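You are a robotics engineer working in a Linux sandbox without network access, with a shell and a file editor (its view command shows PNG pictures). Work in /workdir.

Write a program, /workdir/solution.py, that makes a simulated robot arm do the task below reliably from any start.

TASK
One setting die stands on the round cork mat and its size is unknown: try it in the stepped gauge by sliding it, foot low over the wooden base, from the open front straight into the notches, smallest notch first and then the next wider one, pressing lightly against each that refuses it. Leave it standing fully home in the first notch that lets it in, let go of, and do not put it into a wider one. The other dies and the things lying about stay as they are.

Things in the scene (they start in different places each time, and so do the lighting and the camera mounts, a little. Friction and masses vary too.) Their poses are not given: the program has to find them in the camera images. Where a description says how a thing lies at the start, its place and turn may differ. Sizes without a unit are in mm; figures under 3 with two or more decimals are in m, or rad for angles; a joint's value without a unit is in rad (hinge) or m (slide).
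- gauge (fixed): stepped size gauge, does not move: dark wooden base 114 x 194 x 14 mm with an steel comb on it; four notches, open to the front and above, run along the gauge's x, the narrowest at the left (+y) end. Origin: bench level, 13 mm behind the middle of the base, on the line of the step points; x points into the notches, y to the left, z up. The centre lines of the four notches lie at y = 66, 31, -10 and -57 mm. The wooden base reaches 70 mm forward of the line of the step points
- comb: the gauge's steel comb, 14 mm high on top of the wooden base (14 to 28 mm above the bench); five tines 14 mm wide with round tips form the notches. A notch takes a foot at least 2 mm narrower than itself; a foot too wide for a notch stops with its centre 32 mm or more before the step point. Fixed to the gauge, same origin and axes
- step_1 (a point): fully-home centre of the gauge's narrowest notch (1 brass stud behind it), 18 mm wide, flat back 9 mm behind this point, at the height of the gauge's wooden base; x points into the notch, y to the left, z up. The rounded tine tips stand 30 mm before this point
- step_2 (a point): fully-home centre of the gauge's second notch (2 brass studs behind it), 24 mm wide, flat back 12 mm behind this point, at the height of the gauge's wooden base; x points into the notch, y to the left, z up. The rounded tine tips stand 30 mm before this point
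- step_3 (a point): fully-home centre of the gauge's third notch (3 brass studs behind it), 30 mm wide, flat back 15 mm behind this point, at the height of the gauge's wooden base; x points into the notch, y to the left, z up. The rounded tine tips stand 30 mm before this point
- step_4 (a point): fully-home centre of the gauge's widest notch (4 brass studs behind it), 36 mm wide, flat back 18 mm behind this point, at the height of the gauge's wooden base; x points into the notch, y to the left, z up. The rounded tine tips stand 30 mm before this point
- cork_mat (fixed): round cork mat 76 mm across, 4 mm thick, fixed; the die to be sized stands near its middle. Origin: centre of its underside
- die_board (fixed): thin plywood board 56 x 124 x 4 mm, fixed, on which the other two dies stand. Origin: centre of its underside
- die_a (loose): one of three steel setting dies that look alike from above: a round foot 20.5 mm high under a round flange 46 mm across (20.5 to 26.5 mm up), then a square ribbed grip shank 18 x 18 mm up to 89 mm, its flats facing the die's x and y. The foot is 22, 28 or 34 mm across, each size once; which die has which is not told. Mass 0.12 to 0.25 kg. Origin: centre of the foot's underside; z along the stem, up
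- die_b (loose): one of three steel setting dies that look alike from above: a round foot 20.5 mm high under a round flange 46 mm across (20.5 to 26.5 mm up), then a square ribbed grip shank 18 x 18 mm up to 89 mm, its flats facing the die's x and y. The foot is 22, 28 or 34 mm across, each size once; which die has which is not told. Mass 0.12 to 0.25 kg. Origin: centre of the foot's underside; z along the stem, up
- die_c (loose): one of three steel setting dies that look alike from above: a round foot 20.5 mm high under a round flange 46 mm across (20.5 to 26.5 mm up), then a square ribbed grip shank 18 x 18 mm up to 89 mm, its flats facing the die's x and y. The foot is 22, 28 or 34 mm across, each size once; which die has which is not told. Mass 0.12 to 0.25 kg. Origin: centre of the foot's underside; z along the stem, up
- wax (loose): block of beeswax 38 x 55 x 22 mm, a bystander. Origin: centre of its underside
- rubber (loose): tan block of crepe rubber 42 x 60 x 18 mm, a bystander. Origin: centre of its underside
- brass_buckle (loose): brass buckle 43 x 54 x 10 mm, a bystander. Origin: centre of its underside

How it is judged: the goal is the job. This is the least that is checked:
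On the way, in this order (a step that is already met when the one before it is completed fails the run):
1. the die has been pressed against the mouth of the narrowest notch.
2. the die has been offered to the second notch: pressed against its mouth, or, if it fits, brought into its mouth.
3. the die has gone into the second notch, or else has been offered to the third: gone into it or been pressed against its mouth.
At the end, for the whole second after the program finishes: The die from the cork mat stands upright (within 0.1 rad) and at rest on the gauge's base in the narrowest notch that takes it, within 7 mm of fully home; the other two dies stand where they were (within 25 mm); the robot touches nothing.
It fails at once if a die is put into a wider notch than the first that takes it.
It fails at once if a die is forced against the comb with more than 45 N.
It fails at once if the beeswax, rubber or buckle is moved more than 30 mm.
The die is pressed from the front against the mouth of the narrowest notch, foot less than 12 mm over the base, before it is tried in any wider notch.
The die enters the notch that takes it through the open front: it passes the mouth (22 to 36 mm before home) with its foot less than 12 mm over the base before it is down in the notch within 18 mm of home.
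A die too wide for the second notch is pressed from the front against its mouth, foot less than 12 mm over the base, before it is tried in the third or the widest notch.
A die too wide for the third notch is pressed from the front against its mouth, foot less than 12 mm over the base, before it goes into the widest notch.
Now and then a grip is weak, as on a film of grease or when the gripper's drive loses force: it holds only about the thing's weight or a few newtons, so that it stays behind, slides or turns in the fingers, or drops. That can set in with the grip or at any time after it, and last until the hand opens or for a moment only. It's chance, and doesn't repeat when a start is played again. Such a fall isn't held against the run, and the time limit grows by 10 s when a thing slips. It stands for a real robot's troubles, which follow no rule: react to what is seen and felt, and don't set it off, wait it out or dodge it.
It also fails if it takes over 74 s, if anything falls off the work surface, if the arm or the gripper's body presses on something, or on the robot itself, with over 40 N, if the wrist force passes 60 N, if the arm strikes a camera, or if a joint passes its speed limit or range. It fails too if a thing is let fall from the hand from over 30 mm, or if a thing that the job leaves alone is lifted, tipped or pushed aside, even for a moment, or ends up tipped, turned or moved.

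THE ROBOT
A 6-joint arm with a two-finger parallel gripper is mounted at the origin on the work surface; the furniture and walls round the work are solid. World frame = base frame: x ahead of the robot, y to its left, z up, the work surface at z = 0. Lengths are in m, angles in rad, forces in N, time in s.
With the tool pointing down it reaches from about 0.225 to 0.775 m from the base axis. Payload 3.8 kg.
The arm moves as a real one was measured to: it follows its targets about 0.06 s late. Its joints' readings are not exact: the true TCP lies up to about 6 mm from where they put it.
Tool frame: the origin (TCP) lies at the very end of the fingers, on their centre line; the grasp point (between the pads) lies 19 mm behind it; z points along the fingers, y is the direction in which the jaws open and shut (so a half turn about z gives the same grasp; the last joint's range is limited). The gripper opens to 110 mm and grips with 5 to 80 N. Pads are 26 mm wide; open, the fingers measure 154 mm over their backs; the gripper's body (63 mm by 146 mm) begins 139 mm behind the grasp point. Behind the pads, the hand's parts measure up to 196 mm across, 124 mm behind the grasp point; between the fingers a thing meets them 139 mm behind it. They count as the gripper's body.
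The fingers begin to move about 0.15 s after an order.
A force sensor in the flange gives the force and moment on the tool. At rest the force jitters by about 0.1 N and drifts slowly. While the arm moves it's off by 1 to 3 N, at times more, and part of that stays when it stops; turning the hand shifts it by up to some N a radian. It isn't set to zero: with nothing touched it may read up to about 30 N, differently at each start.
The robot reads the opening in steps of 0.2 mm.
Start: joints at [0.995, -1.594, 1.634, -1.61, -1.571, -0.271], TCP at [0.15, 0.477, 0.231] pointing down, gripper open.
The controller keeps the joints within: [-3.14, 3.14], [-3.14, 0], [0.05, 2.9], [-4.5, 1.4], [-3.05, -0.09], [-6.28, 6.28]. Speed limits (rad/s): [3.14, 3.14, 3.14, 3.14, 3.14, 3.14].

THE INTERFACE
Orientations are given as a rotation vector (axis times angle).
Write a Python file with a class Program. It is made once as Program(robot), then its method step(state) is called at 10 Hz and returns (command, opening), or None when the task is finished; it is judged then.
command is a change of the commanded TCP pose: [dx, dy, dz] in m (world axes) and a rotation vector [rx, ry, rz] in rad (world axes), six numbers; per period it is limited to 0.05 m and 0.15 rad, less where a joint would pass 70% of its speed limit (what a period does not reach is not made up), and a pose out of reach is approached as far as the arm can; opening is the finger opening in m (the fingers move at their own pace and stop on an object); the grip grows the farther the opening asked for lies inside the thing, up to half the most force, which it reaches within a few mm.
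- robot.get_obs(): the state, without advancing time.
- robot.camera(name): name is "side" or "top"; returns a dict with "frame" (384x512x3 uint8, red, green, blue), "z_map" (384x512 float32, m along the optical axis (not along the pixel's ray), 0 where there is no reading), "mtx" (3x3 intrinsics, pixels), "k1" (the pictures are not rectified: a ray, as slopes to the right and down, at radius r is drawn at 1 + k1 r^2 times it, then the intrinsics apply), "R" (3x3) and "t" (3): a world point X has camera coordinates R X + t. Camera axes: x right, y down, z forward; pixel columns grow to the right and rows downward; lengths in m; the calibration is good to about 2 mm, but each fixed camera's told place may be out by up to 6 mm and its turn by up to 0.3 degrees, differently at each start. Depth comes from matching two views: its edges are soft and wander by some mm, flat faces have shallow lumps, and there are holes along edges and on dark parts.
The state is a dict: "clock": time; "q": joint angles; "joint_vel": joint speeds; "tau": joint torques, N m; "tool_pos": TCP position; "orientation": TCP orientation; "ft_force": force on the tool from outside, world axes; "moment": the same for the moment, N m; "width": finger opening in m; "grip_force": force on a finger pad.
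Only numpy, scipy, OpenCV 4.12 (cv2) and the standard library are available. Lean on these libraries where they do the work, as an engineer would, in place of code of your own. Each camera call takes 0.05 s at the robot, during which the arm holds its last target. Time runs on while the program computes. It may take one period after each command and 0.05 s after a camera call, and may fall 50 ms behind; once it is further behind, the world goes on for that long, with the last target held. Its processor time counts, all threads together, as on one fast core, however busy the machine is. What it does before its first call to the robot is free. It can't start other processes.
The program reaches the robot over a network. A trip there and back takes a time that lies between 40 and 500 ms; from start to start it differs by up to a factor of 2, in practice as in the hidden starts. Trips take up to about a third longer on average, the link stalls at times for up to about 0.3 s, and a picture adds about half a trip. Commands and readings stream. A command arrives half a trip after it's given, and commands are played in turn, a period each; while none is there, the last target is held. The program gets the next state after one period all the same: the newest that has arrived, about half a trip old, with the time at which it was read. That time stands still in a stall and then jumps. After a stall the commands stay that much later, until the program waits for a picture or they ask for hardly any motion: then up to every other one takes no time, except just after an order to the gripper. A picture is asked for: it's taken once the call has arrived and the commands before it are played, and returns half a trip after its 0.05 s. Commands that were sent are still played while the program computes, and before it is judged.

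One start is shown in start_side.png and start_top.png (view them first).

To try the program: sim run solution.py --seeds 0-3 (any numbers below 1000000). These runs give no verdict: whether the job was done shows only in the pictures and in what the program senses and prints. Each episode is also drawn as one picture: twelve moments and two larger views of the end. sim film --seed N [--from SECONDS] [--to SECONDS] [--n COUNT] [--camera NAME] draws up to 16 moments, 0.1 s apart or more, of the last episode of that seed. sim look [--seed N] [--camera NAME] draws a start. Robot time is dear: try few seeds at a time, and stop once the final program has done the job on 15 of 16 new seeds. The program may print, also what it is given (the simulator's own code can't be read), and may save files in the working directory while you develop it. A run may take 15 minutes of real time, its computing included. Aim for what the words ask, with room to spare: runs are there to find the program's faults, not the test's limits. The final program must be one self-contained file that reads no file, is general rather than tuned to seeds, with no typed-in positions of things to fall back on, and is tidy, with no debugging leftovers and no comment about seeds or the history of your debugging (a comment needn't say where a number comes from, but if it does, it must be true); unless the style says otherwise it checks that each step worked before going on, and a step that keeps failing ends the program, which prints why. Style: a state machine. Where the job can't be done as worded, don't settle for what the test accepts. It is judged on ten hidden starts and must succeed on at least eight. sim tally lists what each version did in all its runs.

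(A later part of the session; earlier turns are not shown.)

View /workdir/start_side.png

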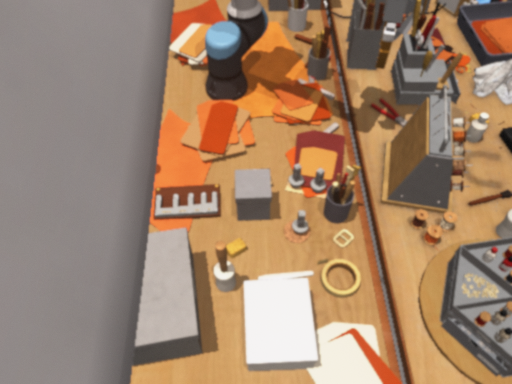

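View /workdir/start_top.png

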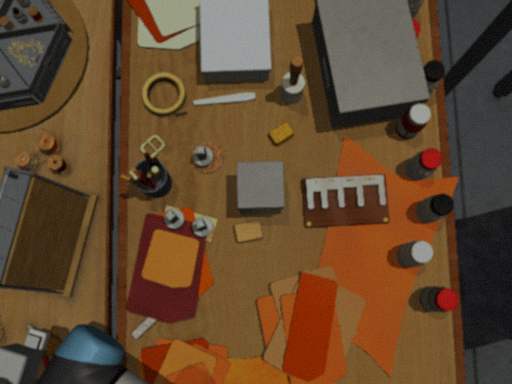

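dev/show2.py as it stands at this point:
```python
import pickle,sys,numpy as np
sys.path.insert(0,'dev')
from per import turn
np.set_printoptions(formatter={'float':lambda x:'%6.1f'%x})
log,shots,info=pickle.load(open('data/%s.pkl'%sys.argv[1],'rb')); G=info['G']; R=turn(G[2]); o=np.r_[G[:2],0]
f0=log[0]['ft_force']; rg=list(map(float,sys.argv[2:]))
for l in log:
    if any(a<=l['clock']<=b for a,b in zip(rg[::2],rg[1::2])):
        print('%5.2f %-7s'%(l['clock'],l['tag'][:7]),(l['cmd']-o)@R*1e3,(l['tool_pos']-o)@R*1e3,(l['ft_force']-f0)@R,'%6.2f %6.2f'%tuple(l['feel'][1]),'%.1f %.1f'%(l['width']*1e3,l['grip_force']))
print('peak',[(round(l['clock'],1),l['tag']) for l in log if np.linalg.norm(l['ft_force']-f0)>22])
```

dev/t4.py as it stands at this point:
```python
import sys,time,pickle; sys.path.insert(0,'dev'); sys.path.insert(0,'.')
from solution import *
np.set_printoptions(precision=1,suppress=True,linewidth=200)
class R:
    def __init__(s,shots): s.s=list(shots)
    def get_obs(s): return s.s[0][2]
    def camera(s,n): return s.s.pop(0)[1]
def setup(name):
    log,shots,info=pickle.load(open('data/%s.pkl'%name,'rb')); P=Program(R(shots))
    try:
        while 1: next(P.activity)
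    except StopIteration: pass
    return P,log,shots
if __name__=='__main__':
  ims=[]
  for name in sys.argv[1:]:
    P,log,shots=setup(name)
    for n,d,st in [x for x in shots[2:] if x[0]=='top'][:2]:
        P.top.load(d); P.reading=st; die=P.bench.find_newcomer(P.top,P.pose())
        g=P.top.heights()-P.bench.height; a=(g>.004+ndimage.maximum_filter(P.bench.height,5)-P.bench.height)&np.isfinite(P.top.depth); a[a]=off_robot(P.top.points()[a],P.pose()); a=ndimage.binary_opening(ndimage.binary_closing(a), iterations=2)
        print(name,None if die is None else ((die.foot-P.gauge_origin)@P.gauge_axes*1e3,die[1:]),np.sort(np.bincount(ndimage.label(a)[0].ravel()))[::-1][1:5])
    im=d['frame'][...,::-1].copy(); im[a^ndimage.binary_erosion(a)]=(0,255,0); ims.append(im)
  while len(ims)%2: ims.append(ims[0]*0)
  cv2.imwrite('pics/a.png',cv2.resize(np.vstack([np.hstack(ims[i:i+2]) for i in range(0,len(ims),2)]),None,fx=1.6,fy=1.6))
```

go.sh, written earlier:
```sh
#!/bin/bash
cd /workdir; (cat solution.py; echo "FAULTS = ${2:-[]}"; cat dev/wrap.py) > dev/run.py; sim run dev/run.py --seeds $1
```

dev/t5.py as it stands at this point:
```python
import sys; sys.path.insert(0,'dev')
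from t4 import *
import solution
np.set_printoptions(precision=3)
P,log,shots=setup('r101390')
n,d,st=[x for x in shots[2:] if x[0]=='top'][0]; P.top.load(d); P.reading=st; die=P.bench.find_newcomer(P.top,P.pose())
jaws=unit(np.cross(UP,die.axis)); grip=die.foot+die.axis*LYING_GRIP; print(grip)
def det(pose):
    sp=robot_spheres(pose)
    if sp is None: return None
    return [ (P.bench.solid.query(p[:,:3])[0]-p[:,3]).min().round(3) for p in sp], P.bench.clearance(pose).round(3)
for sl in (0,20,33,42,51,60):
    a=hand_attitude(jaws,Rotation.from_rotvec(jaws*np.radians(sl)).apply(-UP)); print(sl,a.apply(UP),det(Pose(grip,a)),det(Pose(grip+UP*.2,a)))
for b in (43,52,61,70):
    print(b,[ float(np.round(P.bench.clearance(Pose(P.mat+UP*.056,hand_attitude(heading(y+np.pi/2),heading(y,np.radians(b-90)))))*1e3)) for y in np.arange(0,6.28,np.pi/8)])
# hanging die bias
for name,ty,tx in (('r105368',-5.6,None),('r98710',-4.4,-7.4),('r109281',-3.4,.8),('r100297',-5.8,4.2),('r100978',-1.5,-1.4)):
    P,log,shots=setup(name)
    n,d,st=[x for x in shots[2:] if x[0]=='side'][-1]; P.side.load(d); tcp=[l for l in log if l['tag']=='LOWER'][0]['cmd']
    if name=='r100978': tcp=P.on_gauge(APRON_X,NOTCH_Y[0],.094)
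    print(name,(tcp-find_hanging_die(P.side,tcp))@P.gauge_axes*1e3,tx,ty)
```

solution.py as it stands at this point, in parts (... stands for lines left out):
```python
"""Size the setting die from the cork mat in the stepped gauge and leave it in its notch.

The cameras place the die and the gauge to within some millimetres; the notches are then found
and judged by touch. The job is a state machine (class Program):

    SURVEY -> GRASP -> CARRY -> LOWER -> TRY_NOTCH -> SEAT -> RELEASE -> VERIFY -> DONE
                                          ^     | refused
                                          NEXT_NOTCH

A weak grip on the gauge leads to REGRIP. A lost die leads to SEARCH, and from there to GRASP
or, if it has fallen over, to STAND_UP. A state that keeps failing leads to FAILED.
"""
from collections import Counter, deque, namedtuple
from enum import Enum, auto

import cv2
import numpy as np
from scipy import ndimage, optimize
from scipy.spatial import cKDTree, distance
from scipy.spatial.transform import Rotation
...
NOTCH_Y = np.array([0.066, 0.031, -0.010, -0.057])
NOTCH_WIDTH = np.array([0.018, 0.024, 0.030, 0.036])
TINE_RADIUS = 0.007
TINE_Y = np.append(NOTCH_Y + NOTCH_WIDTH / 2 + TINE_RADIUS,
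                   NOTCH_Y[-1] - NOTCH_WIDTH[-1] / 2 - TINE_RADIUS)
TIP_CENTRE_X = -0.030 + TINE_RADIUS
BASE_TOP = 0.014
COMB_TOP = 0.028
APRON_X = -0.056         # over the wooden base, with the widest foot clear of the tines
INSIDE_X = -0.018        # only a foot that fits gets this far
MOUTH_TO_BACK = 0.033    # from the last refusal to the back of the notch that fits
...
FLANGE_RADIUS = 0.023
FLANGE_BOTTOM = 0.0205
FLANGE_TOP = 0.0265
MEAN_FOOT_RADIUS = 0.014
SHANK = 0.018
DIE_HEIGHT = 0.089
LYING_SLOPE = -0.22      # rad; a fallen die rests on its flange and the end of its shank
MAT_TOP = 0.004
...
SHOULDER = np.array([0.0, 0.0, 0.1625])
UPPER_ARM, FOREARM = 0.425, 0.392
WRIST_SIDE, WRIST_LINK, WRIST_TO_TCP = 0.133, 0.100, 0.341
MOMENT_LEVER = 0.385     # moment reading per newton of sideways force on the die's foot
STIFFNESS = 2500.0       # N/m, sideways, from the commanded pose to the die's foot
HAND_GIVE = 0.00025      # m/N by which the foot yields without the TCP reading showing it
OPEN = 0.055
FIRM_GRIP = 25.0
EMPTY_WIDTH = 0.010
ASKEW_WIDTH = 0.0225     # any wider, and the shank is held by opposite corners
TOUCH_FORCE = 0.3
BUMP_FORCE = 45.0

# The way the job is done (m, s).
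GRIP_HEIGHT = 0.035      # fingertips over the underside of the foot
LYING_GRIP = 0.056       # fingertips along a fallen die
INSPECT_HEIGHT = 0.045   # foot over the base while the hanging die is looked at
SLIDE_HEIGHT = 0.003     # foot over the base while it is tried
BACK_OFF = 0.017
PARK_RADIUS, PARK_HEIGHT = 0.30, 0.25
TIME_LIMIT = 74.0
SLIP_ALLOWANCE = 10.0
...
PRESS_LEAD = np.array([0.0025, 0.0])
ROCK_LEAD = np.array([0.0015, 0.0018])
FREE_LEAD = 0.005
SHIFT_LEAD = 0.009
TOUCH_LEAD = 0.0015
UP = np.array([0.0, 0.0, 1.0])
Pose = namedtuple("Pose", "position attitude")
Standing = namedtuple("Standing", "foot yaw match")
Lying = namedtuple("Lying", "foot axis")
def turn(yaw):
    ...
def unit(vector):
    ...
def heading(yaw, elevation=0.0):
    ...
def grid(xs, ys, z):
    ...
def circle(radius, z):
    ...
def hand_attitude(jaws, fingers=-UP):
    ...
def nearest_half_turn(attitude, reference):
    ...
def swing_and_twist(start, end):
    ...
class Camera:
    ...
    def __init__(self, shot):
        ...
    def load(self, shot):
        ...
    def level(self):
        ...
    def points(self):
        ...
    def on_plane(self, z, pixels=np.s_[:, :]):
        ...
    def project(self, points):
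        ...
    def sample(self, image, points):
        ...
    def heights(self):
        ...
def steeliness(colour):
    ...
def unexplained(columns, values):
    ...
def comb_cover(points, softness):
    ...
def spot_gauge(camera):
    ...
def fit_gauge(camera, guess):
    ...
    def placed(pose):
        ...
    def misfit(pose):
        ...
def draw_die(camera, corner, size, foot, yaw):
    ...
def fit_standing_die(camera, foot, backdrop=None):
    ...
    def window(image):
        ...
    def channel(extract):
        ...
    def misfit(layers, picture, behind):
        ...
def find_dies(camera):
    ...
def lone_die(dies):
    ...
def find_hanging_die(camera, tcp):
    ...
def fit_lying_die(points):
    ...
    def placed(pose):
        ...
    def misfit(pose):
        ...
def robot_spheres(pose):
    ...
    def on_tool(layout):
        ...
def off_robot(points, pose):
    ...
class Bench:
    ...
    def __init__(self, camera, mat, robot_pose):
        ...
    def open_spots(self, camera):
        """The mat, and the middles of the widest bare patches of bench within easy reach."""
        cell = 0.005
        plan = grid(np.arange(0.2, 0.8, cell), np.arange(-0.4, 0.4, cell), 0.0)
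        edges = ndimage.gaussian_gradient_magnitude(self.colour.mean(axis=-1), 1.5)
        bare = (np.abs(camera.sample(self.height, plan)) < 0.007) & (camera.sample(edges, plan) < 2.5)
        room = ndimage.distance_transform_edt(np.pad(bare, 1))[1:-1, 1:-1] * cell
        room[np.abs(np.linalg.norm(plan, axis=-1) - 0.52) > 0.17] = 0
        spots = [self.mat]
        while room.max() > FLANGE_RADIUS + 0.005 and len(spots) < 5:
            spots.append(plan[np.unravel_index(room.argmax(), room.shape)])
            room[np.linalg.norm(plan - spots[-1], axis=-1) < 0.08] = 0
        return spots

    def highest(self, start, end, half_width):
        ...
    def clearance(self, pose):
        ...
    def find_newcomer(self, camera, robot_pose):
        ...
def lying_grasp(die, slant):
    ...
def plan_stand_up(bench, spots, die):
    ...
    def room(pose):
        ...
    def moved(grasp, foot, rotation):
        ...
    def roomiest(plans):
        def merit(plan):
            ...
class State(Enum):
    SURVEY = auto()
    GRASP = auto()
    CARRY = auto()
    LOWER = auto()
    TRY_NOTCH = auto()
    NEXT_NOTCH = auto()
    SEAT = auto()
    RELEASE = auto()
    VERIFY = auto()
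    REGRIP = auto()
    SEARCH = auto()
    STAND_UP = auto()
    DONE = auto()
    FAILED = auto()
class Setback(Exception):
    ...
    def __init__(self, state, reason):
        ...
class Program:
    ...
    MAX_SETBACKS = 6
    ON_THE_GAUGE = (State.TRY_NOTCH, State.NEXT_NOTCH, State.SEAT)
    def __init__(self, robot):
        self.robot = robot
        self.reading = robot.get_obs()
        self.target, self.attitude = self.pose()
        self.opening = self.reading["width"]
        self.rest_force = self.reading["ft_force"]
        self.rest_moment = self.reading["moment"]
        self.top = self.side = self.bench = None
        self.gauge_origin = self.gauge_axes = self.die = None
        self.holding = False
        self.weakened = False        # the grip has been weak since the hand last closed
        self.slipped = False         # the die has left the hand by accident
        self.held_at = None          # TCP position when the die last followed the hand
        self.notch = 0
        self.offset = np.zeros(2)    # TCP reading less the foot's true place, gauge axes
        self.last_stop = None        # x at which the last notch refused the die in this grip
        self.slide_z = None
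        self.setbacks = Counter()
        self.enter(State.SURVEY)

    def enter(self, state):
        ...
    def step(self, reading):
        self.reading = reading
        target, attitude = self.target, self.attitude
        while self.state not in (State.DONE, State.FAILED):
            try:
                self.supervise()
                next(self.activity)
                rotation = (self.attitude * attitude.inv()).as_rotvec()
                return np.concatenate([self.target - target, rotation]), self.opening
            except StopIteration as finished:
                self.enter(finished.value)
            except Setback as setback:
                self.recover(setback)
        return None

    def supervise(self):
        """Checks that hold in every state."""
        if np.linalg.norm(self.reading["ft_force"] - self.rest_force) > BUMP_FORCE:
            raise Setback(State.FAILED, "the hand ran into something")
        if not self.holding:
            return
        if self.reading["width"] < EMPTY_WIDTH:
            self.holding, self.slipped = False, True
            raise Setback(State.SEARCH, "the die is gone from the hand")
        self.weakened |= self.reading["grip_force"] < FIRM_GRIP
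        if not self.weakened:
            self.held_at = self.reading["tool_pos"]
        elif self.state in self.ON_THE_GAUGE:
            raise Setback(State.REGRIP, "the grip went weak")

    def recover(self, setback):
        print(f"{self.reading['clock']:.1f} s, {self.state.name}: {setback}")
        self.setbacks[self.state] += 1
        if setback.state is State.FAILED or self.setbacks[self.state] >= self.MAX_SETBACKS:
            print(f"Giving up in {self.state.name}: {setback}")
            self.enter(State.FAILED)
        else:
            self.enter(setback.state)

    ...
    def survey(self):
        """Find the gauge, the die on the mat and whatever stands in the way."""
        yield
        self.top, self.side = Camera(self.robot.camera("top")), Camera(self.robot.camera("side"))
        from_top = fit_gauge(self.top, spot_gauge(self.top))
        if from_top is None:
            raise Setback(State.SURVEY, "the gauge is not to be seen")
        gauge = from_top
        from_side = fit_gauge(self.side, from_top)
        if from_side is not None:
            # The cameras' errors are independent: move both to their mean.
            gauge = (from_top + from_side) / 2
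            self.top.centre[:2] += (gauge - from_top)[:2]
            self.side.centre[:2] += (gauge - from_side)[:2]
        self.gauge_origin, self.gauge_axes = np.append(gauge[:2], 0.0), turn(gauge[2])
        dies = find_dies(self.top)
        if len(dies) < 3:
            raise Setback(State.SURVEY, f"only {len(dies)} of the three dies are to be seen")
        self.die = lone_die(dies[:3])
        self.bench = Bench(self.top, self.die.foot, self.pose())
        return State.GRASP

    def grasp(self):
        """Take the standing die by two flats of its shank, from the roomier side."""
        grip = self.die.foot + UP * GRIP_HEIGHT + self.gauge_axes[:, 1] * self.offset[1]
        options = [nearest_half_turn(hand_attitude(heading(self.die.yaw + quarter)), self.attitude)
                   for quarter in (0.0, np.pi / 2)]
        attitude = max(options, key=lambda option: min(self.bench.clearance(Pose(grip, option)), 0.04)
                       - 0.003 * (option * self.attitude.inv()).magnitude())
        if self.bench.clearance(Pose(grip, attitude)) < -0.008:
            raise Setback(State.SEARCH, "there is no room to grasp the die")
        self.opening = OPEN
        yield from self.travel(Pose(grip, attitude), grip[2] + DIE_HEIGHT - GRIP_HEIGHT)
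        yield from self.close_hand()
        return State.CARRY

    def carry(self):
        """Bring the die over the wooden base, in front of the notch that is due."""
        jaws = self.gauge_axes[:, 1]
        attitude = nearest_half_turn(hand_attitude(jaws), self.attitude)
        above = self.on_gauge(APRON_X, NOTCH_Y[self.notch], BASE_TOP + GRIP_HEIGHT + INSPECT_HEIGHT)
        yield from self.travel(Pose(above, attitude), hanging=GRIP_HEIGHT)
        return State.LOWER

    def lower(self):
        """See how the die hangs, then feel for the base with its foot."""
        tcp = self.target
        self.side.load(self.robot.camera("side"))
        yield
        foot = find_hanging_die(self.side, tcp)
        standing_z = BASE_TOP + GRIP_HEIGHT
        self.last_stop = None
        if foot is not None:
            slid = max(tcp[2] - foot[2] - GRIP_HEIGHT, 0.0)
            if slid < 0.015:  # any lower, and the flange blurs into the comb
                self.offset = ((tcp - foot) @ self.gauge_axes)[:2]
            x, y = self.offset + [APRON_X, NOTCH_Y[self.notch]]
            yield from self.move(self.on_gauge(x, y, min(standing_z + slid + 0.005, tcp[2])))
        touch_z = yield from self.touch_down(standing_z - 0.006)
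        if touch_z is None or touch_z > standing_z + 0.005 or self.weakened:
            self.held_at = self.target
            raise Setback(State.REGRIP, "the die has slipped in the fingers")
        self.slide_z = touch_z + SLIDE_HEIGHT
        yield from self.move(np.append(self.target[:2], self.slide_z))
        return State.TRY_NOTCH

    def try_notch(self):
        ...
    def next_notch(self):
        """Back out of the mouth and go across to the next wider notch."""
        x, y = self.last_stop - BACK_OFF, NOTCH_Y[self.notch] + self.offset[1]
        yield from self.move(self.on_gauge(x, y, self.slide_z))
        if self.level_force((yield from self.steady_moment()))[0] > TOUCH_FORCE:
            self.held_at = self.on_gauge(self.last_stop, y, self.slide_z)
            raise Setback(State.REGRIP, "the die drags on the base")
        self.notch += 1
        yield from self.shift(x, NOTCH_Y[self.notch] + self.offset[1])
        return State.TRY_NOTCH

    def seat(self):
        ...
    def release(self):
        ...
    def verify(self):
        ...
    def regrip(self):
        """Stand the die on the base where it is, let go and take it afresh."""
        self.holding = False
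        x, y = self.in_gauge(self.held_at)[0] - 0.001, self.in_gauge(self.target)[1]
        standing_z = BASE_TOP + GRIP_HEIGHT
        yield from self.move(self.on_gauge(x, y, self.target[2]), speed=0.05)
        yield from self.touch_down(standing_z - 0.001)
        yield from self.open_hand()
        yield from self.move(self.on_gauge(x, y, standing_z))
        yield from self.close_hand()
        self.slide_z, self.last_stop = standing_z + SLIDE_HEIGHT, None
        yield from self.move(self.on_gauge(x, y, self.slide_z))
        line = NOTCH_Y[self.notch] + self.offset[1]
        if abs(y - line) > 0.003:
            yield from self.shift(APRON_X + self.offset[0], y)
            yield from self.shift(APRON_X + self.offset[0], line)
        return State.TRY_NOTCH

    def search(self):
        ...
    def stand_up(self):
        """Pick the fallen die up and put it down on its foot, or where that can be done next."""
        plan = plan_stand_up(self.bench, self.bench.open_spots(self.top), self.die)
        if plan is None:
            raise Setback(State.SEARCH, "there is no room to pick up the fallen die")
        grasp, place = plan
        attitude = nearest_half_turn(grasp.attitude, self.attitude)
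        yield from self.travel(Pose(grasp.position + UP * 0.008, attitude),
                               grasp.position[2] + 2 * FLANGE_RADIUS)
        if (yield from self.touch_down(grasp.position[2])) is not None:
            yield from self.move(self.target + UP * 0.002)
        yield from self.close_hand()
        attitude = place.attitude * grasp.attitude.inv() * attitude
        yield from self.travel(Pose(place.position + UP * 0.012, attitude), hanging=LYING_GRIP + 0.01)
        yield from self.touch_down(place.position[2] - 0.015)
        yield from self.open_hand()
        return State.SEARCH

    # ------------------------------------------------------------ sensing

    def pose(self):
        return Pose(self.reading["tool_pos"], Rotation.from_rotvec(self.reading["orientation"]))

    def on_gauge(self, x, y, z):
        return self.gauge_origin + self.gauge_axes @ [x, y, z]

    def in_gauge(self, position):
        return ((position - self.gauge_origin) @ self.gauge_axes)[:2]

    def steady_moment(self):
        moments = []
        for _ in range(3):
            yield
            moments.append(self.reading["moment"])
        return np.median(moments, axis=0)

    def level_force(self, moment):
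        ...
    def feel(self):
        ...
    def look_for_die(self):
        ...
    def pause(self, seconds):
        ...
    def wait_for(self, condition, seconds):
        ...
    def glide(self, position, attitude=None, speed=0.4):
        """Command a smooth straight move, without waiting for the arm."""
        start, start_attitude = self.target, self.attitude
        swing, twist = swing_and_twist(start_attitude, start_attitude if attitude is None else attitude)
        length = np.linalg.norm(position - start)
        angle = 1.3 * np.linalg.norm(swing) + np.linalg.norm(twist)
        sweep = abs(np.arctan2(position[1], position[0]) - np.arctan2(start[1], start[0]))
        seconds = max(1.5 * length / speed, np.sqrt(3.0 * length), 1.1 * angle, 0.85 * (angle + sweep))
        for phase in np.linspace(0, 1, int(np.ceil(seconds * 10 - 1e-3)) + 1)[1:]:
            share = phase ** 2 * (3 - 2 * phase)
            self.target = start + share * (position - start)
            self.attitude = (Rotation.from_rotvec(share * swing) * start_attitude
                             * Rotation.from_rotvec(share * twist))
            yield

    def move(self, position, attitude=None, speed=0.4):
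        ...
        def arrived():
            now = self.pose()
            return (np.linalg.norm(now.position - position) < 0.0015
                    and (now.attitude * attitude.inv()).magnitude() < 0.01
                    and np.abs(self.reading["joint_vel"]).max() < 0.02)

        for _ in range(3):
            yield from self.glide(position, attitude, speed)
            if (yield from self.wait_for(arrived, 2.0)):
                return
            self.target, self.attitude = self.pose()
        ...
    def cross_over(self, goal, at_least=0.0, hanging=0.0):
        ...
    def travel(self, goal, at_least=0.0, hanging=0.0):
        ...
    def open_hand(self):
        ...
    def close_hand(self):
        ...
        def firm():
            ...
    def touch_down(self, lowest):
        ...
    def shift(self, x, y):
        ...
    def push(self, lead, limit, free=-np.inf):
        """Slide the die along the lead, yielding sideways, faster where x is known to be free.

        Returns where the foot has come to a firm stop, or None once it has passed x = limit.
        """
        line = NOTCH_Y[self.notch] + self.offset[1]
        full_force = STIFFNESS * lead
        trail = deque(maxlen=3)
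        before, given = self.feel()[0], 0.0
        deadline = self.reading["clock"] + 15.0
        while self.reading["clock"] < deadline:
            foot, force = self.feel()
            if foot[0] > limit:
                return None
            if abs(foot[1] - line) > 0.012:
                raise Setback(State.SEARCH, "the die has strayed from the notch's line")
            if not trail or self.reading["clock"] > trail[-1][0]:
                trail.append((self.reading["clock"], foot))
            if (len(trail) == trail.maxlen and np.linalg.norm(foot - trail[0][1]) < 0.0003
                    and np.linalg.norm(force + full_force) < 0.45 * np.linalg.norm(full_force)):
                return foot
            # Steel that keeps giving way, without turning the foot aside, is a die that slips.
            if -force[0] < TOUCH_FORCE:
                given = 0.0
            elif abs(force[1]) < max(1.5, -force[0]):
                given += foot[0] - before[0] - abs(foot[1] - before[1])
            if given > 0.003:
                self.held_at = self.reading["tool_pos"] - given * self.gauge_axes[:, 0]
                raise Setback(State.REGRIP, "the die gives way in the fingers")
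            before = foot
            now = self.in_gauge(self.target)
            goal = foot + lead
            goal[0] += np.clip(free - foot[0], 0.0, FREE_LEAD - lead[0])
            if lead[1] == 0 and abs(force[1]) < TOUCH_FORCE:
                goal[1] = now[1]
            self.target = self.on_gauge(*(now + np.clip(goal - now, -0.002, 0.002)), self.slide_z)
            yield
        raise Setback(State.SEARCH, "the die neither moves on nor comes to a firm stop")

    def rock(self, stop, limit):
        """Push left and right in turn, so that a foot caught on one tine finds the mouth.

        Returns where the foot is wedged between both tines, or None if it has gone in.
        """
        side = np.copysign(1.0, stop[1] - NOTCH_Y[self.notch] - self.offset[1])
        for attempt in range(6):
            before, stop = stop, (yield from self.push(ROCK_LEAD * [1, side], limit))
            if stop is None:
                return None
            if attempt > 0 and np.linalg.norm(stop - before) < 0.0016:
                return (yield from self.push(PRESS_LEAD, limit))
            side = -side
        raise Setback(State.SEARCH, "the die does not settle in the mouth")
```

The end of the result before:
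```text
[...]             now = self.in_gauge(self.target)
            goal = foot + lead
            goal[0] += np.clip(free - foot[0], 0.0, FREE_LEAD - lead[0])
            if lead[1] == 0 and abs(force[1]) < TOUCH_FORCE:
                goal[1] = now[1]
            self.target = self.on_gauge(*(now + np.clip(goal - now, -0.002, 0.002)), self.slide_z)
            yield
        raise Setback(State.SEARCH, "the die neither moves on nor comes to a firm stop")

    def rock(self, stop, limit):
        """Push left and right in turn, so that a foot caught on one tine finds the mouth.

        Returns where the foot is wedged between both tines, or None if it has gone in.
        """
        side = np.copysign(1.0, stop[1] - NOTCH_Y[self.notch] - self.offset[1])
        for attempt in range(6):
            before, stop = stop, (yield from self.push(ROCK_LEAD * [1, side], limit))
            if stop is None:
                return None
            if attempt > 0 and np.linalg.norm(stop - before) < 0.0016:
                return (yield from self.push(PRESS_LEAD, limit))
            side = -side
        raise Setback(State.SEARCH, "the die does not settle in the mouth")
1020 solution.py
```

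```bash
cd /workdir; python3 - <<'E'
s=open('/workdir/solution.py').read()
def rep(a,b):
    global s
    assert s.count(a)==1,a
    s=s.replace(a,b)
rep("""        self.target, self.attitude = self.pose()
        self.opening = self.reading["width"]""","""        self.commanded = self.pose()
        self.target, self.attitude = self.commanded
        self.opening = self.reading["width"]""")
rep("""        target, attitude = self.target, self.attitude
        while""","""        while""")
rep("""                rotation = (self.attitude * attitude.inv()).as_rotvec()
                return np.concatenate([self.target - target, rotation]), self.opening
""","""                return self.command(), self.opening
""")
rep("""    def supervise(self):
        \"\"\"Checks that hold in every state.\"\"\"
        if np.linalg.norm(self.reading["ft_force"] - self.rest_force) > BUMP_FORCE:
""","""    def command(self):
        before, self.commanded = self.commanded, Pose(self.target, self.attitude)
        rotation = (self.attitude * before.attitude.inv()).as_rotvec()
        return np.concatenate([self.target - before.position, rotation])

    def supervise(self):
        \"\"\"Checks that hold in every state.\"\"\"
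        if self.load() > BUMP_FORCE:
""")
rep("""    def on_gauge(self""","""    def load(self):
        return np.linalg.norm(self.reading["ft_force"] - self.rest_force)

    def on_gauge(self""")
rep("""            self.target, self.attitude = self.pose()
        raise""","""            if self.load() > BLOCKED_FORCE:
                raise Setback(State.FAILED if self.holding else State.SEARCH, "the hand is blocked")
            self.commanded = self.pose()
            self.target, self.attitude = self.commanded
        raise""")
rep("BUMP_FORCE = 45.0\n","BLOCKED_FORCE = 15.0\nBUMP_FORCE = 45.0\n")
rep("""    def recover(self, setback):""","""    def slip(self, held_at, reason):
        \"\"\"The setback for a grip that is felt to be weak although its force reads well.\"\"\"
        self.weakened, self.held_at = True, held_at
        return Setback(State.REGRIP, reason)

    def recover(self, setback):""")
rep("""        if touch_z is None or touch_z > standing_z + 0.005 or self.weakened:
            self.held_at = self.target
            raise Setback(State.REGRIP, "the die has slipped in the fingers")
        self.slide_z = touch_z + SLIDE_HEIGHT
        yield from self.move(np.append(self.target[:2], self.slide_z))
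""","""        if touch_z is not None:
            self.slide_z = touch_z + SLIDE_HEIGHT
            yield from self.move(np.append(self.target[:2], self.slide_z))
        if touch_z is None or touch_z > standing_z + 0.005 or self.weakened:
            raise self.slip(self.target, "the grip has been weak on the way")
""")
rep("""            self.held_at = self.on_gauge(self.last_stop, y, self.slide_z)
            raise Setback(State.REGRIP, "the die drags on the base")
""","""            raise self.slip(self.on_gauge(self.last_stop, y, 0.0), "the die drags on the base")
""")
rep("""                self.held_at = self.reading["tool_pos"] - given * self.gauge_axes[:, 0]
                raise Setback(State.REGRIP, "the die gives way in the fingers")
""","""                raise self.slip(self.reading["tool_pos"] - given * self.gauge_axes[:, 0],
                                "the die gives way in the fingers")
""")
rep("""        above = self.on_gauge(APRON_X, NOTCH_Y[self.notch], BASE_TOP + GRIP_HEIGHT + INSPECT_HEIGHT)
""","""        above = self.on_gauge(APRON_X, self.line(), BASE_TOP + GRIP_HEIGHT + INSPECT_HEIGHT)
""")
rep("""    def steady_moment(self):""","""    def line(self):
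        \"\"\"The y that the TCP reads when the die is on the centre line of the notch that is due.\"\"\"
        return NOTCH_Y[self.notch] + self.offset[1]

    def steady_moment(self):""")
rep("x, y = self.last_stop - BACK_OFF, NOTCH_Y[self.notch] + self.offset[1]","x, y = self.last_stop - BACK_OFF, self.line()")
rep("self.shift(x, NOTCH_Y[self.notch] + self.offset[1])","self.shift(x, self.line())")
rep("""        line = NOTCH_Y[self.notch] + self.offset[1]
        if abs(y - line) > 0.003:""","""        if abs(y - self.line()) > 0.003:""")
rep("self.shift(APRON_X + self.offset[0], line)","self.shift(APRON_X + self.offset[0], self.line())")
rep("""        line = NOTCH_Y[self.notch] + self.offset[1]
        full_force""","""        full_force""")
rep("abs(foot[1] - line) > 0.012","abs(foot[1] - self.line()) > 0.012")
rep("stop[1] - NOTCH_Y[self.notch] - self.offset[1])","stop[1] - self.line())")
rep("""        yield
        self.top, self.side = Camera(self.robot.camera("top")), Camera(self.robot.camera("side"))
""","""        self.top, self.side = Camera(self.robot.camera("top")), Camera(self.robot.camera("side"))
        yield
""")
rep("""        plan = plan_stand_up(self.bench, self.bench""","""        self.stand_ups += 1
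        if self.stand_ups > self.MAX_SETBACKS:
            raise Setback(State.FAILED, "the fallen die cannot be stood up")
        plan = plan_stand_up(self.bench, self.bench""")
rep("        self.setbacks = Counter()\n","        self.stand_ups = 0\n        self.setbacks = Counter()\n")
# line lengths
rep("""        bare = (np.abs(camera.sample(self.height, plan)) < 0.007) & (camera.sample(edges, plan) < 2.5)
""","""        level = np.abs(camera.sample(self.height, plan)) < 0.007
        bare = level & (camera.sample(edges, plan) < 2.5)
""")
rep("""        attitude = max(options, key=lambda option: min(self.bench.clearance(Pose(grip, option)), 0.04)
                       - 0.003 * (option * self.attitude.inv()).magnitude())
        if self.bench.clearance(Pose(grip, attitude)) < -0.008:
""","""        gaps = np.array([self.bench.clearance(Pose(grip, option)) for option in options])
        turning = np.array([(option * self.attitude.inv()).magnitude() for option in options])
        attitude = options[np.argmax(np.minimum(gaps, 0.04) - 0.003 * turning)]
        if gaps.max() < -0.008:  # the spheres that stand for the fingers are fatter than they are
""")
rep("""        yield from self.travel(Pose(place.position + UP * 0.012, attitude), hanging=LYING_GRIP + 0.01)
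""","""        yield from self.travel(Pose(place.position + UP * 0.012, attitude),
                               hanging=LYING_GRIP + 0.01)
""")
rep("""        swing, twist = swing_and_twist(start_attitude, start_attitude if attitude is None else attitude)
""","""        attitude = start_attitude if attitude is None else attitude
        swing, twist = swing_and_twist(start_attitude, attitude)
""")
rep("""        seconds = max(1.5 * length / speed, np.sqrt(3.0 * length), 1.1 * angle, 0.85 * (angle + sweep))
""","""        # Long enough for the limits on speed, acceleration, turning and the last joint's speed.
        seconds = max(1.5 * length / speed, np.sqrt(3.0 * length),
                      1.1 * angle, 0.85 * (angle + sweep))
""")
rep("""    SURVEY -> GRASP -> CARRY -> LOWER -> TRY_NOTCH -> SEAT -> RELEASE -> VERIFY -> DONE
                                          ^     | refused
                                          NEXT_NOTCH
""","""    SURVEY -> GRASP -> CARRY -> LOWER -> TRY_NOTCH -> SEAT -> RELEASE -> VERIFY -> DONE
                                          ^     | refused
                                          |     v
                                         NEXT_NOTCH
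""")
open('/workdir/solution.py','w').write(s)
E
awk 'length>100{print FNR": "length}' solution.py; python3 -c "import solution"; sim run solution.py --seeds 100-105
```

```text
seed 100: ran (37.93 s, 0.5 s of it while the program computed)
  peaks (forces smoothed over 0.04 s; joint_speed as a share of its limit): {'wrist_N': 11.06, 'joint_speed': 0.3}
  printed:
    Notch 1 refuses the die.
    Notch 2 refuses the die.
    Notch 3 takes the die.
    The die stands in notch 3, 1.0 mm from home.
seed 101: ran (42.87 s, 0.54 s of it while the program computed)
  peaks (forces smoothed over 0.04 s; joint_speed as a share of its limit): {'wrist_N': 15.29, 'joint_speed': 0.29}
  printed:
    Notch 1 refuses the die.
    Notch 2 refuses the die.
    Notch 3 refuses the die.
    Notch 4 takes the die.
    The die stands in notch 4, 0.6 mm from home.
seed 102: ran (37.23 s, 0.51 s of it while the program computed)
  peaks (forces smoothed over 0.04 s; joint_speed as a share of its limit): {'wrist_N': 17.42, 'joint_speed': 0.56}
  printed:
    Notch 1 refuses the die.
    Notch 2 refuses the die.
    Notch 3 takes the die.
    The die stands in notch 3, 1.6 mm from home.
seed 103: ran (39.72 s, 0.52 s of it while the program computed)
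  peaks (forces smoothed over 0.04 s; joint_speed as a share of its limit): {'wrist_N': 18.38, 'joint_speed': 0.55}
  printed:
    Notch 1 refuses the die.
    Notch 2 refuses the die.
    Notch 3 refuses the die.
    Notch 4 takes the die.
    The die stands in notch 4, 0.4 mm from home.
seed 104: ran (33.7 s, 0.72 s of it while the program computed)
  peaks (forces smoothed over 0.04 s; joint_speed as a share of its limit): {'wrist_N': 10.91, 'joint_speed': 0.3}
  printed:
    Notch 1 refuses the die.
    Notch 2 refuses the die.
    Notch 3 takes the die.
    The die stands in notch 3, 1.6 mm from home.
seed 105: ran (43.08 s, 0.35 s of it while the program computed)
  peaks (forces smoothed over 0.04 s; joint_speed as a share of its limit): {'wrist_N': 15.17, 'joint_speed': 0.56}
  printed:
    Notch 1 refuses the die.
    Notch 2 refuses the die.
    Notch 3 refuses the die.
    Notch 4 takes the die.
    The die stands in notch 4, 1.0 mm from home.
seed 100 drawn, picture: /workdir/pics/film_40_100.png
seed 101 drawn, picture: /workdir/pics/film_40_101.png
seed 102 drawn, picture: /workdir/pics/film_40_102.png
seed 103 drawn, picture: /workdir/pics/film_40_103.png
seed 104 drawn, picture: /workdir/pics/film_40_104.png
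seed 105 drawn, picture: /workdir/pics/film_40_105.png
6 run
```

View /workdir/pics/film_40_101.png

```bash
cd /workdir; sim run solution.py --seeds 106-110
```

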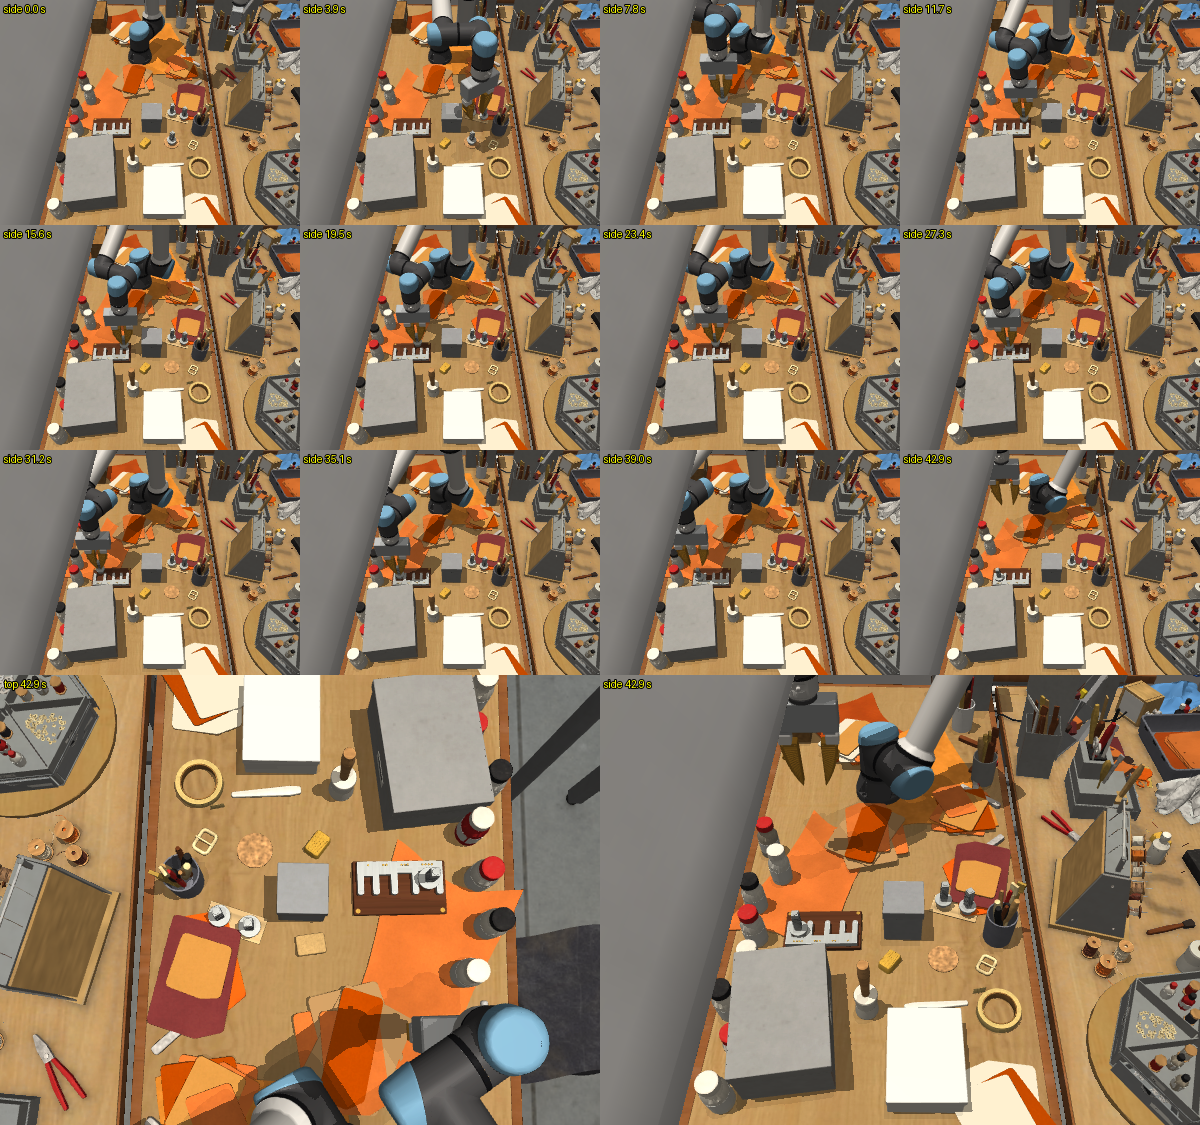

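```text
seed 106: ran (42.71 s, 0.36 s of it while the program computed)
  peaks (forces smoothed over 0.04 s; joint_speed as a share of its limit): {'wrist_N': 13.74, 'joint_speed': 0.33}
  printed:
    Notch 1 refuses the die.
    Notch 2 refuses the die.
    Notch 3 refuses the die.
    Notch 4 takes the die.
    The die stands in notch 4, 4.1 mm from home.
seed 107: ran (38.95 s, 0.52 s of it while the program computed)
  peaks (forces smoothed over 0.04 s; joint_speed as a share of its limit): {'wrist_N': 15.2, 'joint_speed': 0.58}
  printed:
    Notch 1 refuses the die.
    Notch 2 refuses the die.
    Notch 3 refuses the die.
    Notch 4 takes the die.
    The die stands in notch 4, 0.9 mm from home.
seed 108: ran (31.5 s, 0.64 s of it while the program computed)
  peaks (forces smoothed over 0.04 s; joint_speed as a share of its limit): {'wrist_N': 12.87, 'joint_speed': 0.27}
  printed:
    Notch 1 refuses the die.
    Notch 2 takes the die.
    The die stands in notch 2, 1.7 mm from home.
seed 109: ran (35.62 s, 0.52 s of it while the program computed)
  peaks (forces smoothed over 0.04 s; joint_speed as a share of its limit): {'wrist_N': 16.88, 'joint_speed': 0.56}
  printed:
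    Notch 1 refuses the die.
    Notch 2 refuses the die.
    Notch 3 takes the die.
    The die stands in notch 3, 0.6 mm from home.
seed 110: ran (48.36 s, 0.39 s of it while the program computed)
  peaks (forces smoothed over 0.04 s; joint_speed as a share of its limit): {'wrist_N': 19.43, 'joint_speed': 0.58}
  printed:
    17.6 s, TRY_NOTCH: the die does not settle in the mouth
    Notch 1 refuses the die.
    Notch 2 takes the die.
    The die stands in notch 2, 1.3 mm from home.
seed 106 drawn, picture: /workdir/pics/film_45_106.png
seed 107 drawn, picture: /workdir/pics/film_45_107.png
seed 108 drawn, picture: /workdir/pics/film_45_108.png
seed 109 drawn, picture: /workdir/pics/film_45_109.png
seed 110 drawn, picture: /workdir/pics/film_45_110.png
5 run
```

```bash
cd /workdir; sim film --seed 106 --from 42.4 --n 1 --camera top; dev/go.sh 106,110
```

```text
picture: /workdir/pics/part_1_106.png
seed 106: ran (47.71 s, 0.37 s of it while the program computed)
  peaks (forces smoothed over 0.04 s; joint_speed as a share of its limit): {'wrist_N': 6.28, 'joint_speed': 0.33}
  printed:
    14.6 s, TRY_NOTCH: the die gives way in the fingers
    Notch 1 refuses the die.
    Notch 2 refuses the die.
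    Notch 3 refuses the die.
    Notch 4 takes the die.
    The die stands in notch 4, 4.6 mm from home.
    r59121 SURVEY@0.0 GRASP@0.5 [[0.638, 0.184, 0.004], 1.361, 0.75] CARRY@6.4 LOWER@10.0 TRY_NOTCH@13.0 [off 9.0,-0.8 z 51.6] REGRIP@14.6 TRY_NOTCH@17.6 [off 9.0,-0.8 z 52.0] NEXT_NOTCH@21.8 (-30.9,-3.8) TRY_NOTCH@24.3 NEXT_NOTCH@26.9 (-27.2,-3.5) TRY_NOTCH@29.7 NEXT_NOTCH@32.9 (-21.5,-3.4) TRY_NOTCH@36.0 SEAT@39.7 RELEASE@42.2 VERIFY@43.8 DONE@46.3
    weak [] 0 widths [15] max side force 6.0
seed 110: ran (29.39 s, 0.31 s of it while the program computed)
  peaks (forces smoothed over 0.04 s; joint_speed as a share of its limit): {'wrist_N': 15.98, 'joint_speed': 0.58}
  printed:
    Notch 1 refuses the die.
    Notch 2 takes the die.
    The die stands in notch 2, 1.9 mm from home.
    r73149 SURVEY@0.0 GRASP@0.5 [[0.638, 0.194, 0.004], 0.209, 0.935] CARRY@5.4 LOWER@8.8 TRY_NOTCH@11.4 [off -5.3,-5.7 z 52.2] NEXT_NOTCH@15.8 (-39.9,-6.1) TRY_NOTCH@18.1 SEAT@21.2 RELEASE@23.3 VERIFY@24.8 DONE@28.0
    weak [] 0 widths [16] max side force 8.7
seed 106 drawn, picture: /workdir/pics/film_47_106.png
seed 110 drawn, picture: /workdir/pics/film_47_110.png
2 run
```

```bash
cd /workdir; python3 dev/show2.py r73149 13.0 15.9; python3 dev/show2.py r59121 13.6 14.8 41.5 44; cat > dev/v5.py <<'E'
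import sys; sys.path.insert(0,'dev')
from t4 import *
P,log,shots=setup('r59121'); row=[]
def crop(die,colour):
    u0,v0=np.round(P.top.project(die.foot+[0,0,.045])-25).astype(int)
    im=cv2.resize(np.clip(colour[v0:v0+50,u0:u0+50,::-1]*1.3,0,255).astype(np.uint8),None,fx=10,fy=10,interpolation=cv2.INTER_CUBIC)
    sq=np.array([[1, 1], [-1, 1], [-1, -1], [1, -1]]) * SHANK / 2
    for Q,c in ((np.c_[sq,[DIE_HEIGHT]*4]@turn(die.yaw).T+die.foot,(0,255,0)),(circle(.023,FLANGE_TOP)+die.foot,(0,255,0)),(circle(.023,FLANGE_TOP)+P.on_gauge(0,-.057,.014),(0,0,255))):
        cv2.polylines(im,[((P.top.project(Q)-[u0,v0]+.5)*10).astype(np.int32)],True,c)
    return im
row.append(crop(P.die,P.top.colour)); print(P.die)
n,d,st=shots[-1]; P.top.load(d); P.reading=st; die=P.bench.find_newcomer(P.top,P.pose()); print(die,P.in_gauge(die.foot)*1e3)
row+= [crop(die,P.top.colour),crop(die,P.bench.colour)]
cv2.imwrite('pics/a.png',np.hstack(row))
E
python3 dev/v5.py
```

View /workdir/pics/a.png

```text
13.00 TRY_NOT [ -44.2   60.3   52.2] [ -46.7   60.3   52.1] [  -1.1    7.1   -2.4]   0.08  -0.01 16.2 39.7
13.10 TRY_NOT [ -43.5   60.3   52.2] [ -46.0   60.3   52.1] [  -1.2    7.2   -1.6]   0.08  -0.04 16.2 39.7
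13.19 TRY_NOT [ -42.9   60.3   52.2] [ -45.4   60.3   52.0] [  -1.9    7.5   -1.4]  -0.04  -0.04 16.2 39.7
13.30 TRY_NOT [ -41.7   60.3   52.2] [ -44.2   60.3   52.1] [  -1.7    6.6   -1.9]   0.12  -0.03 16.2 39.7
13.40 TRY_NOT [ -41.0   60.3   52.2] [ -43.5   60.3   52.1] [  -1.6    6.4   -2.0]   0.08   0.06 16.2 39.7
13.50 TRY_NOT [ -40.2   60.3   52.2] [ -42.7   60.3   52.1] [  -2.0    6.8   -1.4]   0.01   0.01 16.2 39.7
13.60 TRY_NOT [ -39.1   60.3   52.2] [ -41.6   60.3   52.1] [  -1.6    7.0   -1.8]   0.08   0.01 16.2 39.7
13.70 TRY_NOT [ -38.4   60.3   52.2] [ -40.9   60.3   52.0] [  -1.9    6.6   -1.7]   0.04  -0.03 16.2 39.7
13.80 TRY_NOT [ -38.1   59.8   52.2] [ -40.2   60.2   52.0] [  -3.0    5.0   -2.0]  -1.45  -1.40 16.2 39.7
13.90 TRY_NOT [ -37.7   59.4   52.2] [ -39.4   60.0   52.0] [  -5.0    5.0   -1.3]  -3.21  -2.21 16.2 39.7
14.00 TRY_NOT [ -37.7   59.5   52.2] [ -39.0   59.9   51.9] [  -6.7    5.6   -0.3]  -4.66  -1.40 16.2 39.7
14.10 TRY_NOT [ -38.7   57.9   52.2] [ -38.8   59.7   51.8] [  -7.3    7.2    0.3]  -5.45   0.01 16.2 39.8
14.20 TRY_NOT [ -38.6   58.0   52.2] [ -38.6   59.6   51.7] [  -8.1    7.9    0.5]  -5.97   0.68 16.2 39.8
14.30 TRY_NOT [ -38.4   58.3   52.2] [ -38.8   59.4   51.7] [  -6.0   10.1   -0.7]  -4.32   2.86 16.2 39.8
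14.40 TRY_NOT [ -38.3   58.7   52.2] [ -39.2   59.0   51.7] [  -4.4   13.3   -1.1]  -2.45   6.10 16.2 39.8
14.50 TRY_NOT [ -38.4   58.6   52.2] [ -39.2   59.1   51.7] [  -4.8   12.5   -0.9]  -2.97   5.32 16.2 39.8
14.59 TRY_NOT [ -38.5   60.6   52.2] [ -39.1   59.2   51.7] [  -5.0   11.3   -0.9]  -3.62   4.17 16.2 39.8
14.70 TRY_NOT [ -38.4   61.9   52.2] [ -39.1   59.3   51.7] [  -5.2   10.8   -1.6]  -3.38   3.30 16.2 39.8
14.80 TRY_NOT [ -38.2   61.5   52.2] [ -39.1   59.6   51.7] [  -4.0    7.7   -2.3]  -2.64   0.46 16.2 39.7
14.90 TRY_NOT [ -38.2   60.6   52.2] [ -39.0   60.3   51.9] [  -4.6    1.0   -2.3]  -2.63  -6.08 16.2 39.7
14.99 TRY_NOT [ -38.3   60.5   52.2] [ -39.0   60.7   52.0] [  -5.4   -0.7   -1.6]  -3.45  -7.97 16.2 39.8
15.09 TRY_NOT [ -37.4   58.9   52.2] [ -38.9   60.4   52.0] [  -6.4    1.7   -0.8]  -4.03  -5.87 16.2 39.8
15.20 TRY_NOT [ -37.3   59.2   52.2] [ -38.9   60.0   51.9] [  -5.5    3.7   -0.8]  -3.70  -3.43 16.2 39.7
15.30 TRY_NOT [ -37.5   59.6   52.2] [ -38.8   59.8   51.9] [  -7.0    6.7    0.4]  -4.81  -0.72 16.2 39.8
15.40 TRY_NOT [ -37.5   60.0   52.2] [ -38.4   59.4   51.7] [  -8.7    9.5    1.0]  -6.56   2.48 16.2 39.8
15.50 TRY_NOT [ -37.5   60.0   52.2] [ -38.4   59.6   51.6] [  -8.1    8.1    0.7]  -6.30   0.98 16.2 39.8
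15.60 TRY_NOT [ -37.5   60.0   52.2] [ -38.4   59.8   51.7] [  -7.0    6.1   -1.2]  -5.36  -0.85 16.2 39.8
15.70 TRY_NOT [ -37.5   60.0   52.2] [ -38.4   59.9   51.7] [  -6.7    5.2   -1.7]  -5.13  -1.89 16.2 39.8
15.80 NEXT_NO [ -42.5   60.0   52.2] [ -38.4   59.9   51.7] [  -7.0    5.6   -1.5]  -5.18  -1.76 16.2 39.8
15.90 NEXT_NO [ -51.9   59.9   52.2] [ -38.5   59.9   51.7] [  -6.8    5.6   -1.5]  -5.15  -1.77 16.2 39.8
peak []
13.68 TRY_NOT [ -38.4   65.2   51.6] [ -43.4   65.2   51.5] [   2.9   -2.2   -2.5]   0.13  -0.04 15.4 40.0
13.78 TRY_NOT [ -37.4   65.2   51.6] [ -42.4   65.2   51.4] [   2.4   -1.8   -1.2]  -0.16   0.02 15.4 40.0
13.88 TRY_NOT [ -36.5   65.2   51.6] [ -40.8   65.2   51.5] [   2.5   -1.8   -2.4]  -0.08  -0.02 15.4 40.0
13.97 TRY_NOT [ -36.3   65.2   51.6] [ -38.8   65.2   51.5] [   2.6   -2.0   -1.8]   0.11  -0.03 15.4 40.0
14.07 TRY_NOT [ -35.5   65.0   51.6] [ -37.8   65.2   51.4] [   1.4   -2.5   -1.8]  -1.07  -0.67 15.4 40.0
14.18 TRY_NOT [ -34.7   64.9   51.6] [ -36.9   65.1   51.4] [   1.1   -2.3   -2.1]  -1.05  -0.73 15.4 40.0
14.27 TRY_NOT [ -34.4   64.9   51.6] [ -36.6   65.1   51.4] [   0.6   -3.0   -2.5]  -1.25  -0.73 15.4 40.0
14.38 TRY_NOT [ -33.7   64.8   51.6] [ -35.9   65.0   51.4] [   1.2   -2.3   -1.7]  -1.12  -0.61 15.4 40.0
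14.47 TRY_NOT [ -32.9   64.7   51.6] [ -35.1   64.9   51.4] [   1.2   -2.3   -1.6]  -1.06  -0.69 15.4 40.0
14.57 REGRIP  [ -35.9   64.7   51.6] [ -34.7   64.9   51.4] [   1.3   -2.6   -1.3]  -1.20  -0.74 15.4 40.0
14.67 REGRIP  [ -39.0   64.7   51.6] [ -34.2   64.8   51.4] [   1.4   -2.6   -1.2]  -1.14  -0.68 15.4 40.0
14.78 REGRIP  [ -39.0   64.7   51.6] [ -33.4   64.7   51.4] [   3.3   -3.1   -2.0]  -0.46  -0.61 15.4 40.0
41.58 SEAT    [  15.3  -60.4   52.0] [  12.8  -60.3   51.8] [   2.9   -2.0   -2.3]  -0.05  -0.05 14.7 40.0
41.67 SEAT    [  16.2  -60.4   52.0] [  13.7  -60.3   51.8] [   3.1   -2.5   -1.7]  -0.01  -0.04 14.7 40.0
41.77 SEAT    [  16.6  -60.4   52.0] [  14.3  -60.3   51.7] [   2.1   -2.2   -1.3]  -1.03  -0.04 14.7 40.0
41.87 SEAT    [  16.6  -60.4   52.0] [  14.6  -60.3   51.7] [   0.5   -1.9   -1.2]  -2.01  -0.04 14.7 40.0
41.98 SEAT    [  14.9  -60.4   52.0] [  15.1  -60.3   51.6] [  -0.9   -1.7   -1.3]  -3.78  -0.07 14.7 40.0
42.08 SEAT    [  13.2  -60.3   52.0] [  15.6  -60.3   51.5] [  -2.4   -1.4   -0.9]  -5.06  -0.10 14.7 40.0
42.17 RELEASE [  13.2  -60.3   49.0] [  15.7  -60.3   51.5] [  -3.1   -1.6   -0.3]  -5.50  -0.06 14.7 40.0
42.27 RELEASE [  13.2  -60.3   49.0] [  15.0  -60.4   51.5] [  -0.1   -2.0   -2.5]  -2.95  -0.39 14.7 40.0
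42.38 RELEASE [  13.2  -60.3   49.0] [  13.8  -60.3   51.7] [   3.3   -2.2   -1.5]   0.14  -0.03 14.7 40.0
42.48 RELEASE [  13.2  -60.3   49.0] [  13.1  -60.3   50.5] [   2.4   -1.9   -1.7]  -0.08  -0.05 14.7 40.0
42.58 RELEASE [  13.2  -60.3   49.0] [  13.0  -60.2   48.8] [   2.7   -2.1    0.8]  -0.39   0.26 14.7 40.0
42.67 RELEASE [  13.2  -60.3   49.0] [  13.1  -60.3   48.9] [   3.2   -1.8   -0.3]  -0.20   0.09 14.7 40.0
42.77 RELEASE [  13.2  -60.3   49.0] [  13.1  -60.3   48.9] [   3.3   -2.0   -0.4]  -0.20   0.06 14.7 40.0
42.88 RELEASE [  13.2  -60.3   49.0] [  13.1  -60.3   48.9] [   3.0   -2.0   -0.4]  -0.17   0.07 14.7 40.0
42.98 RELEASE [  13.2  -60.3   49.0] [  13.1  -60.3   48.9] [   3.3   -1.9    1.1]  -0.02  -0.01 24.0 0.0
43.08 RELEASE [  13.2  -60.3   49.0] [  13.2  -60.3   49.0] [   3.1   -2.4    0.6]  -0.08  -0.04 50.0 0.0
43.17 RELEASE [  13.2  -60.3   55.6] [  13.2  -60.3   49.0] [   2.8   -2.1    0.6]  -0.05  -0.05 54.4 0.0
43.27 RELEASE [  13.2  -60.3   72.1] [  13.2  -60.3   49.0] [   2.7   -2.0    0.9]  -0.07  -0.00 54.9 0.0
43.38 RELEASE [  13.2  -60.3   93.5] [  13.2  -60.3   49.0] [   3.0   -2.0    0.6]  -0.06  -0.03 54.9 0.0
43.48 RELEASE [  13.2  -60.3  114.9] [  12.9  -60.2   51.9] [   3.3   -1.7   -0.8]  -0.12  -0.04 54.9 0.0
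43.58 RELEASE [  13.2  -60.3  131.4] [  12.8  -60.2   62.9] [   2.6   -2.2   -0.4]  -0.13  -0.05 54.9 0.0
43.67 RELEASE [  13.2  -60.3  138.0] [  13.1  -60.3   82.0] [   3.3   -2.5    0.8]  -0.08  -0.03 54.9 0.0
43.77 VERIFY  [  13.2  -60.3  146.3] [  13.3  -60.4  101.9] [   3.6   -2.5    0.7]  -0.10  -0.09 54.9 0.0
43.87 VERIFY  [  13.2  -60.3  167.0] [  13.5  -60.5  121.7] [   2.3   -2.1    1.4]  -0.04  -0.07 54.9 0.0
43.98 VERIFY  [  13.2  -60.3  194.0] [  13.6  -60.5  135.1] [   3.1   -1.9    1.6]  -0.07  -0.05 54.9 0.0
peak []
Standing(foot=array([0.6, 0.2, 0. ]), yaw=np.float64(1.361356816555577), match=np.float64(0.7503772978756312))
Standing(foot=array([ 0.6, -0.2,  0. ]), yaw=np.float64(1.4660765716752366), match=np.float32(0.8155152)) [  4.2 -58.9]
```

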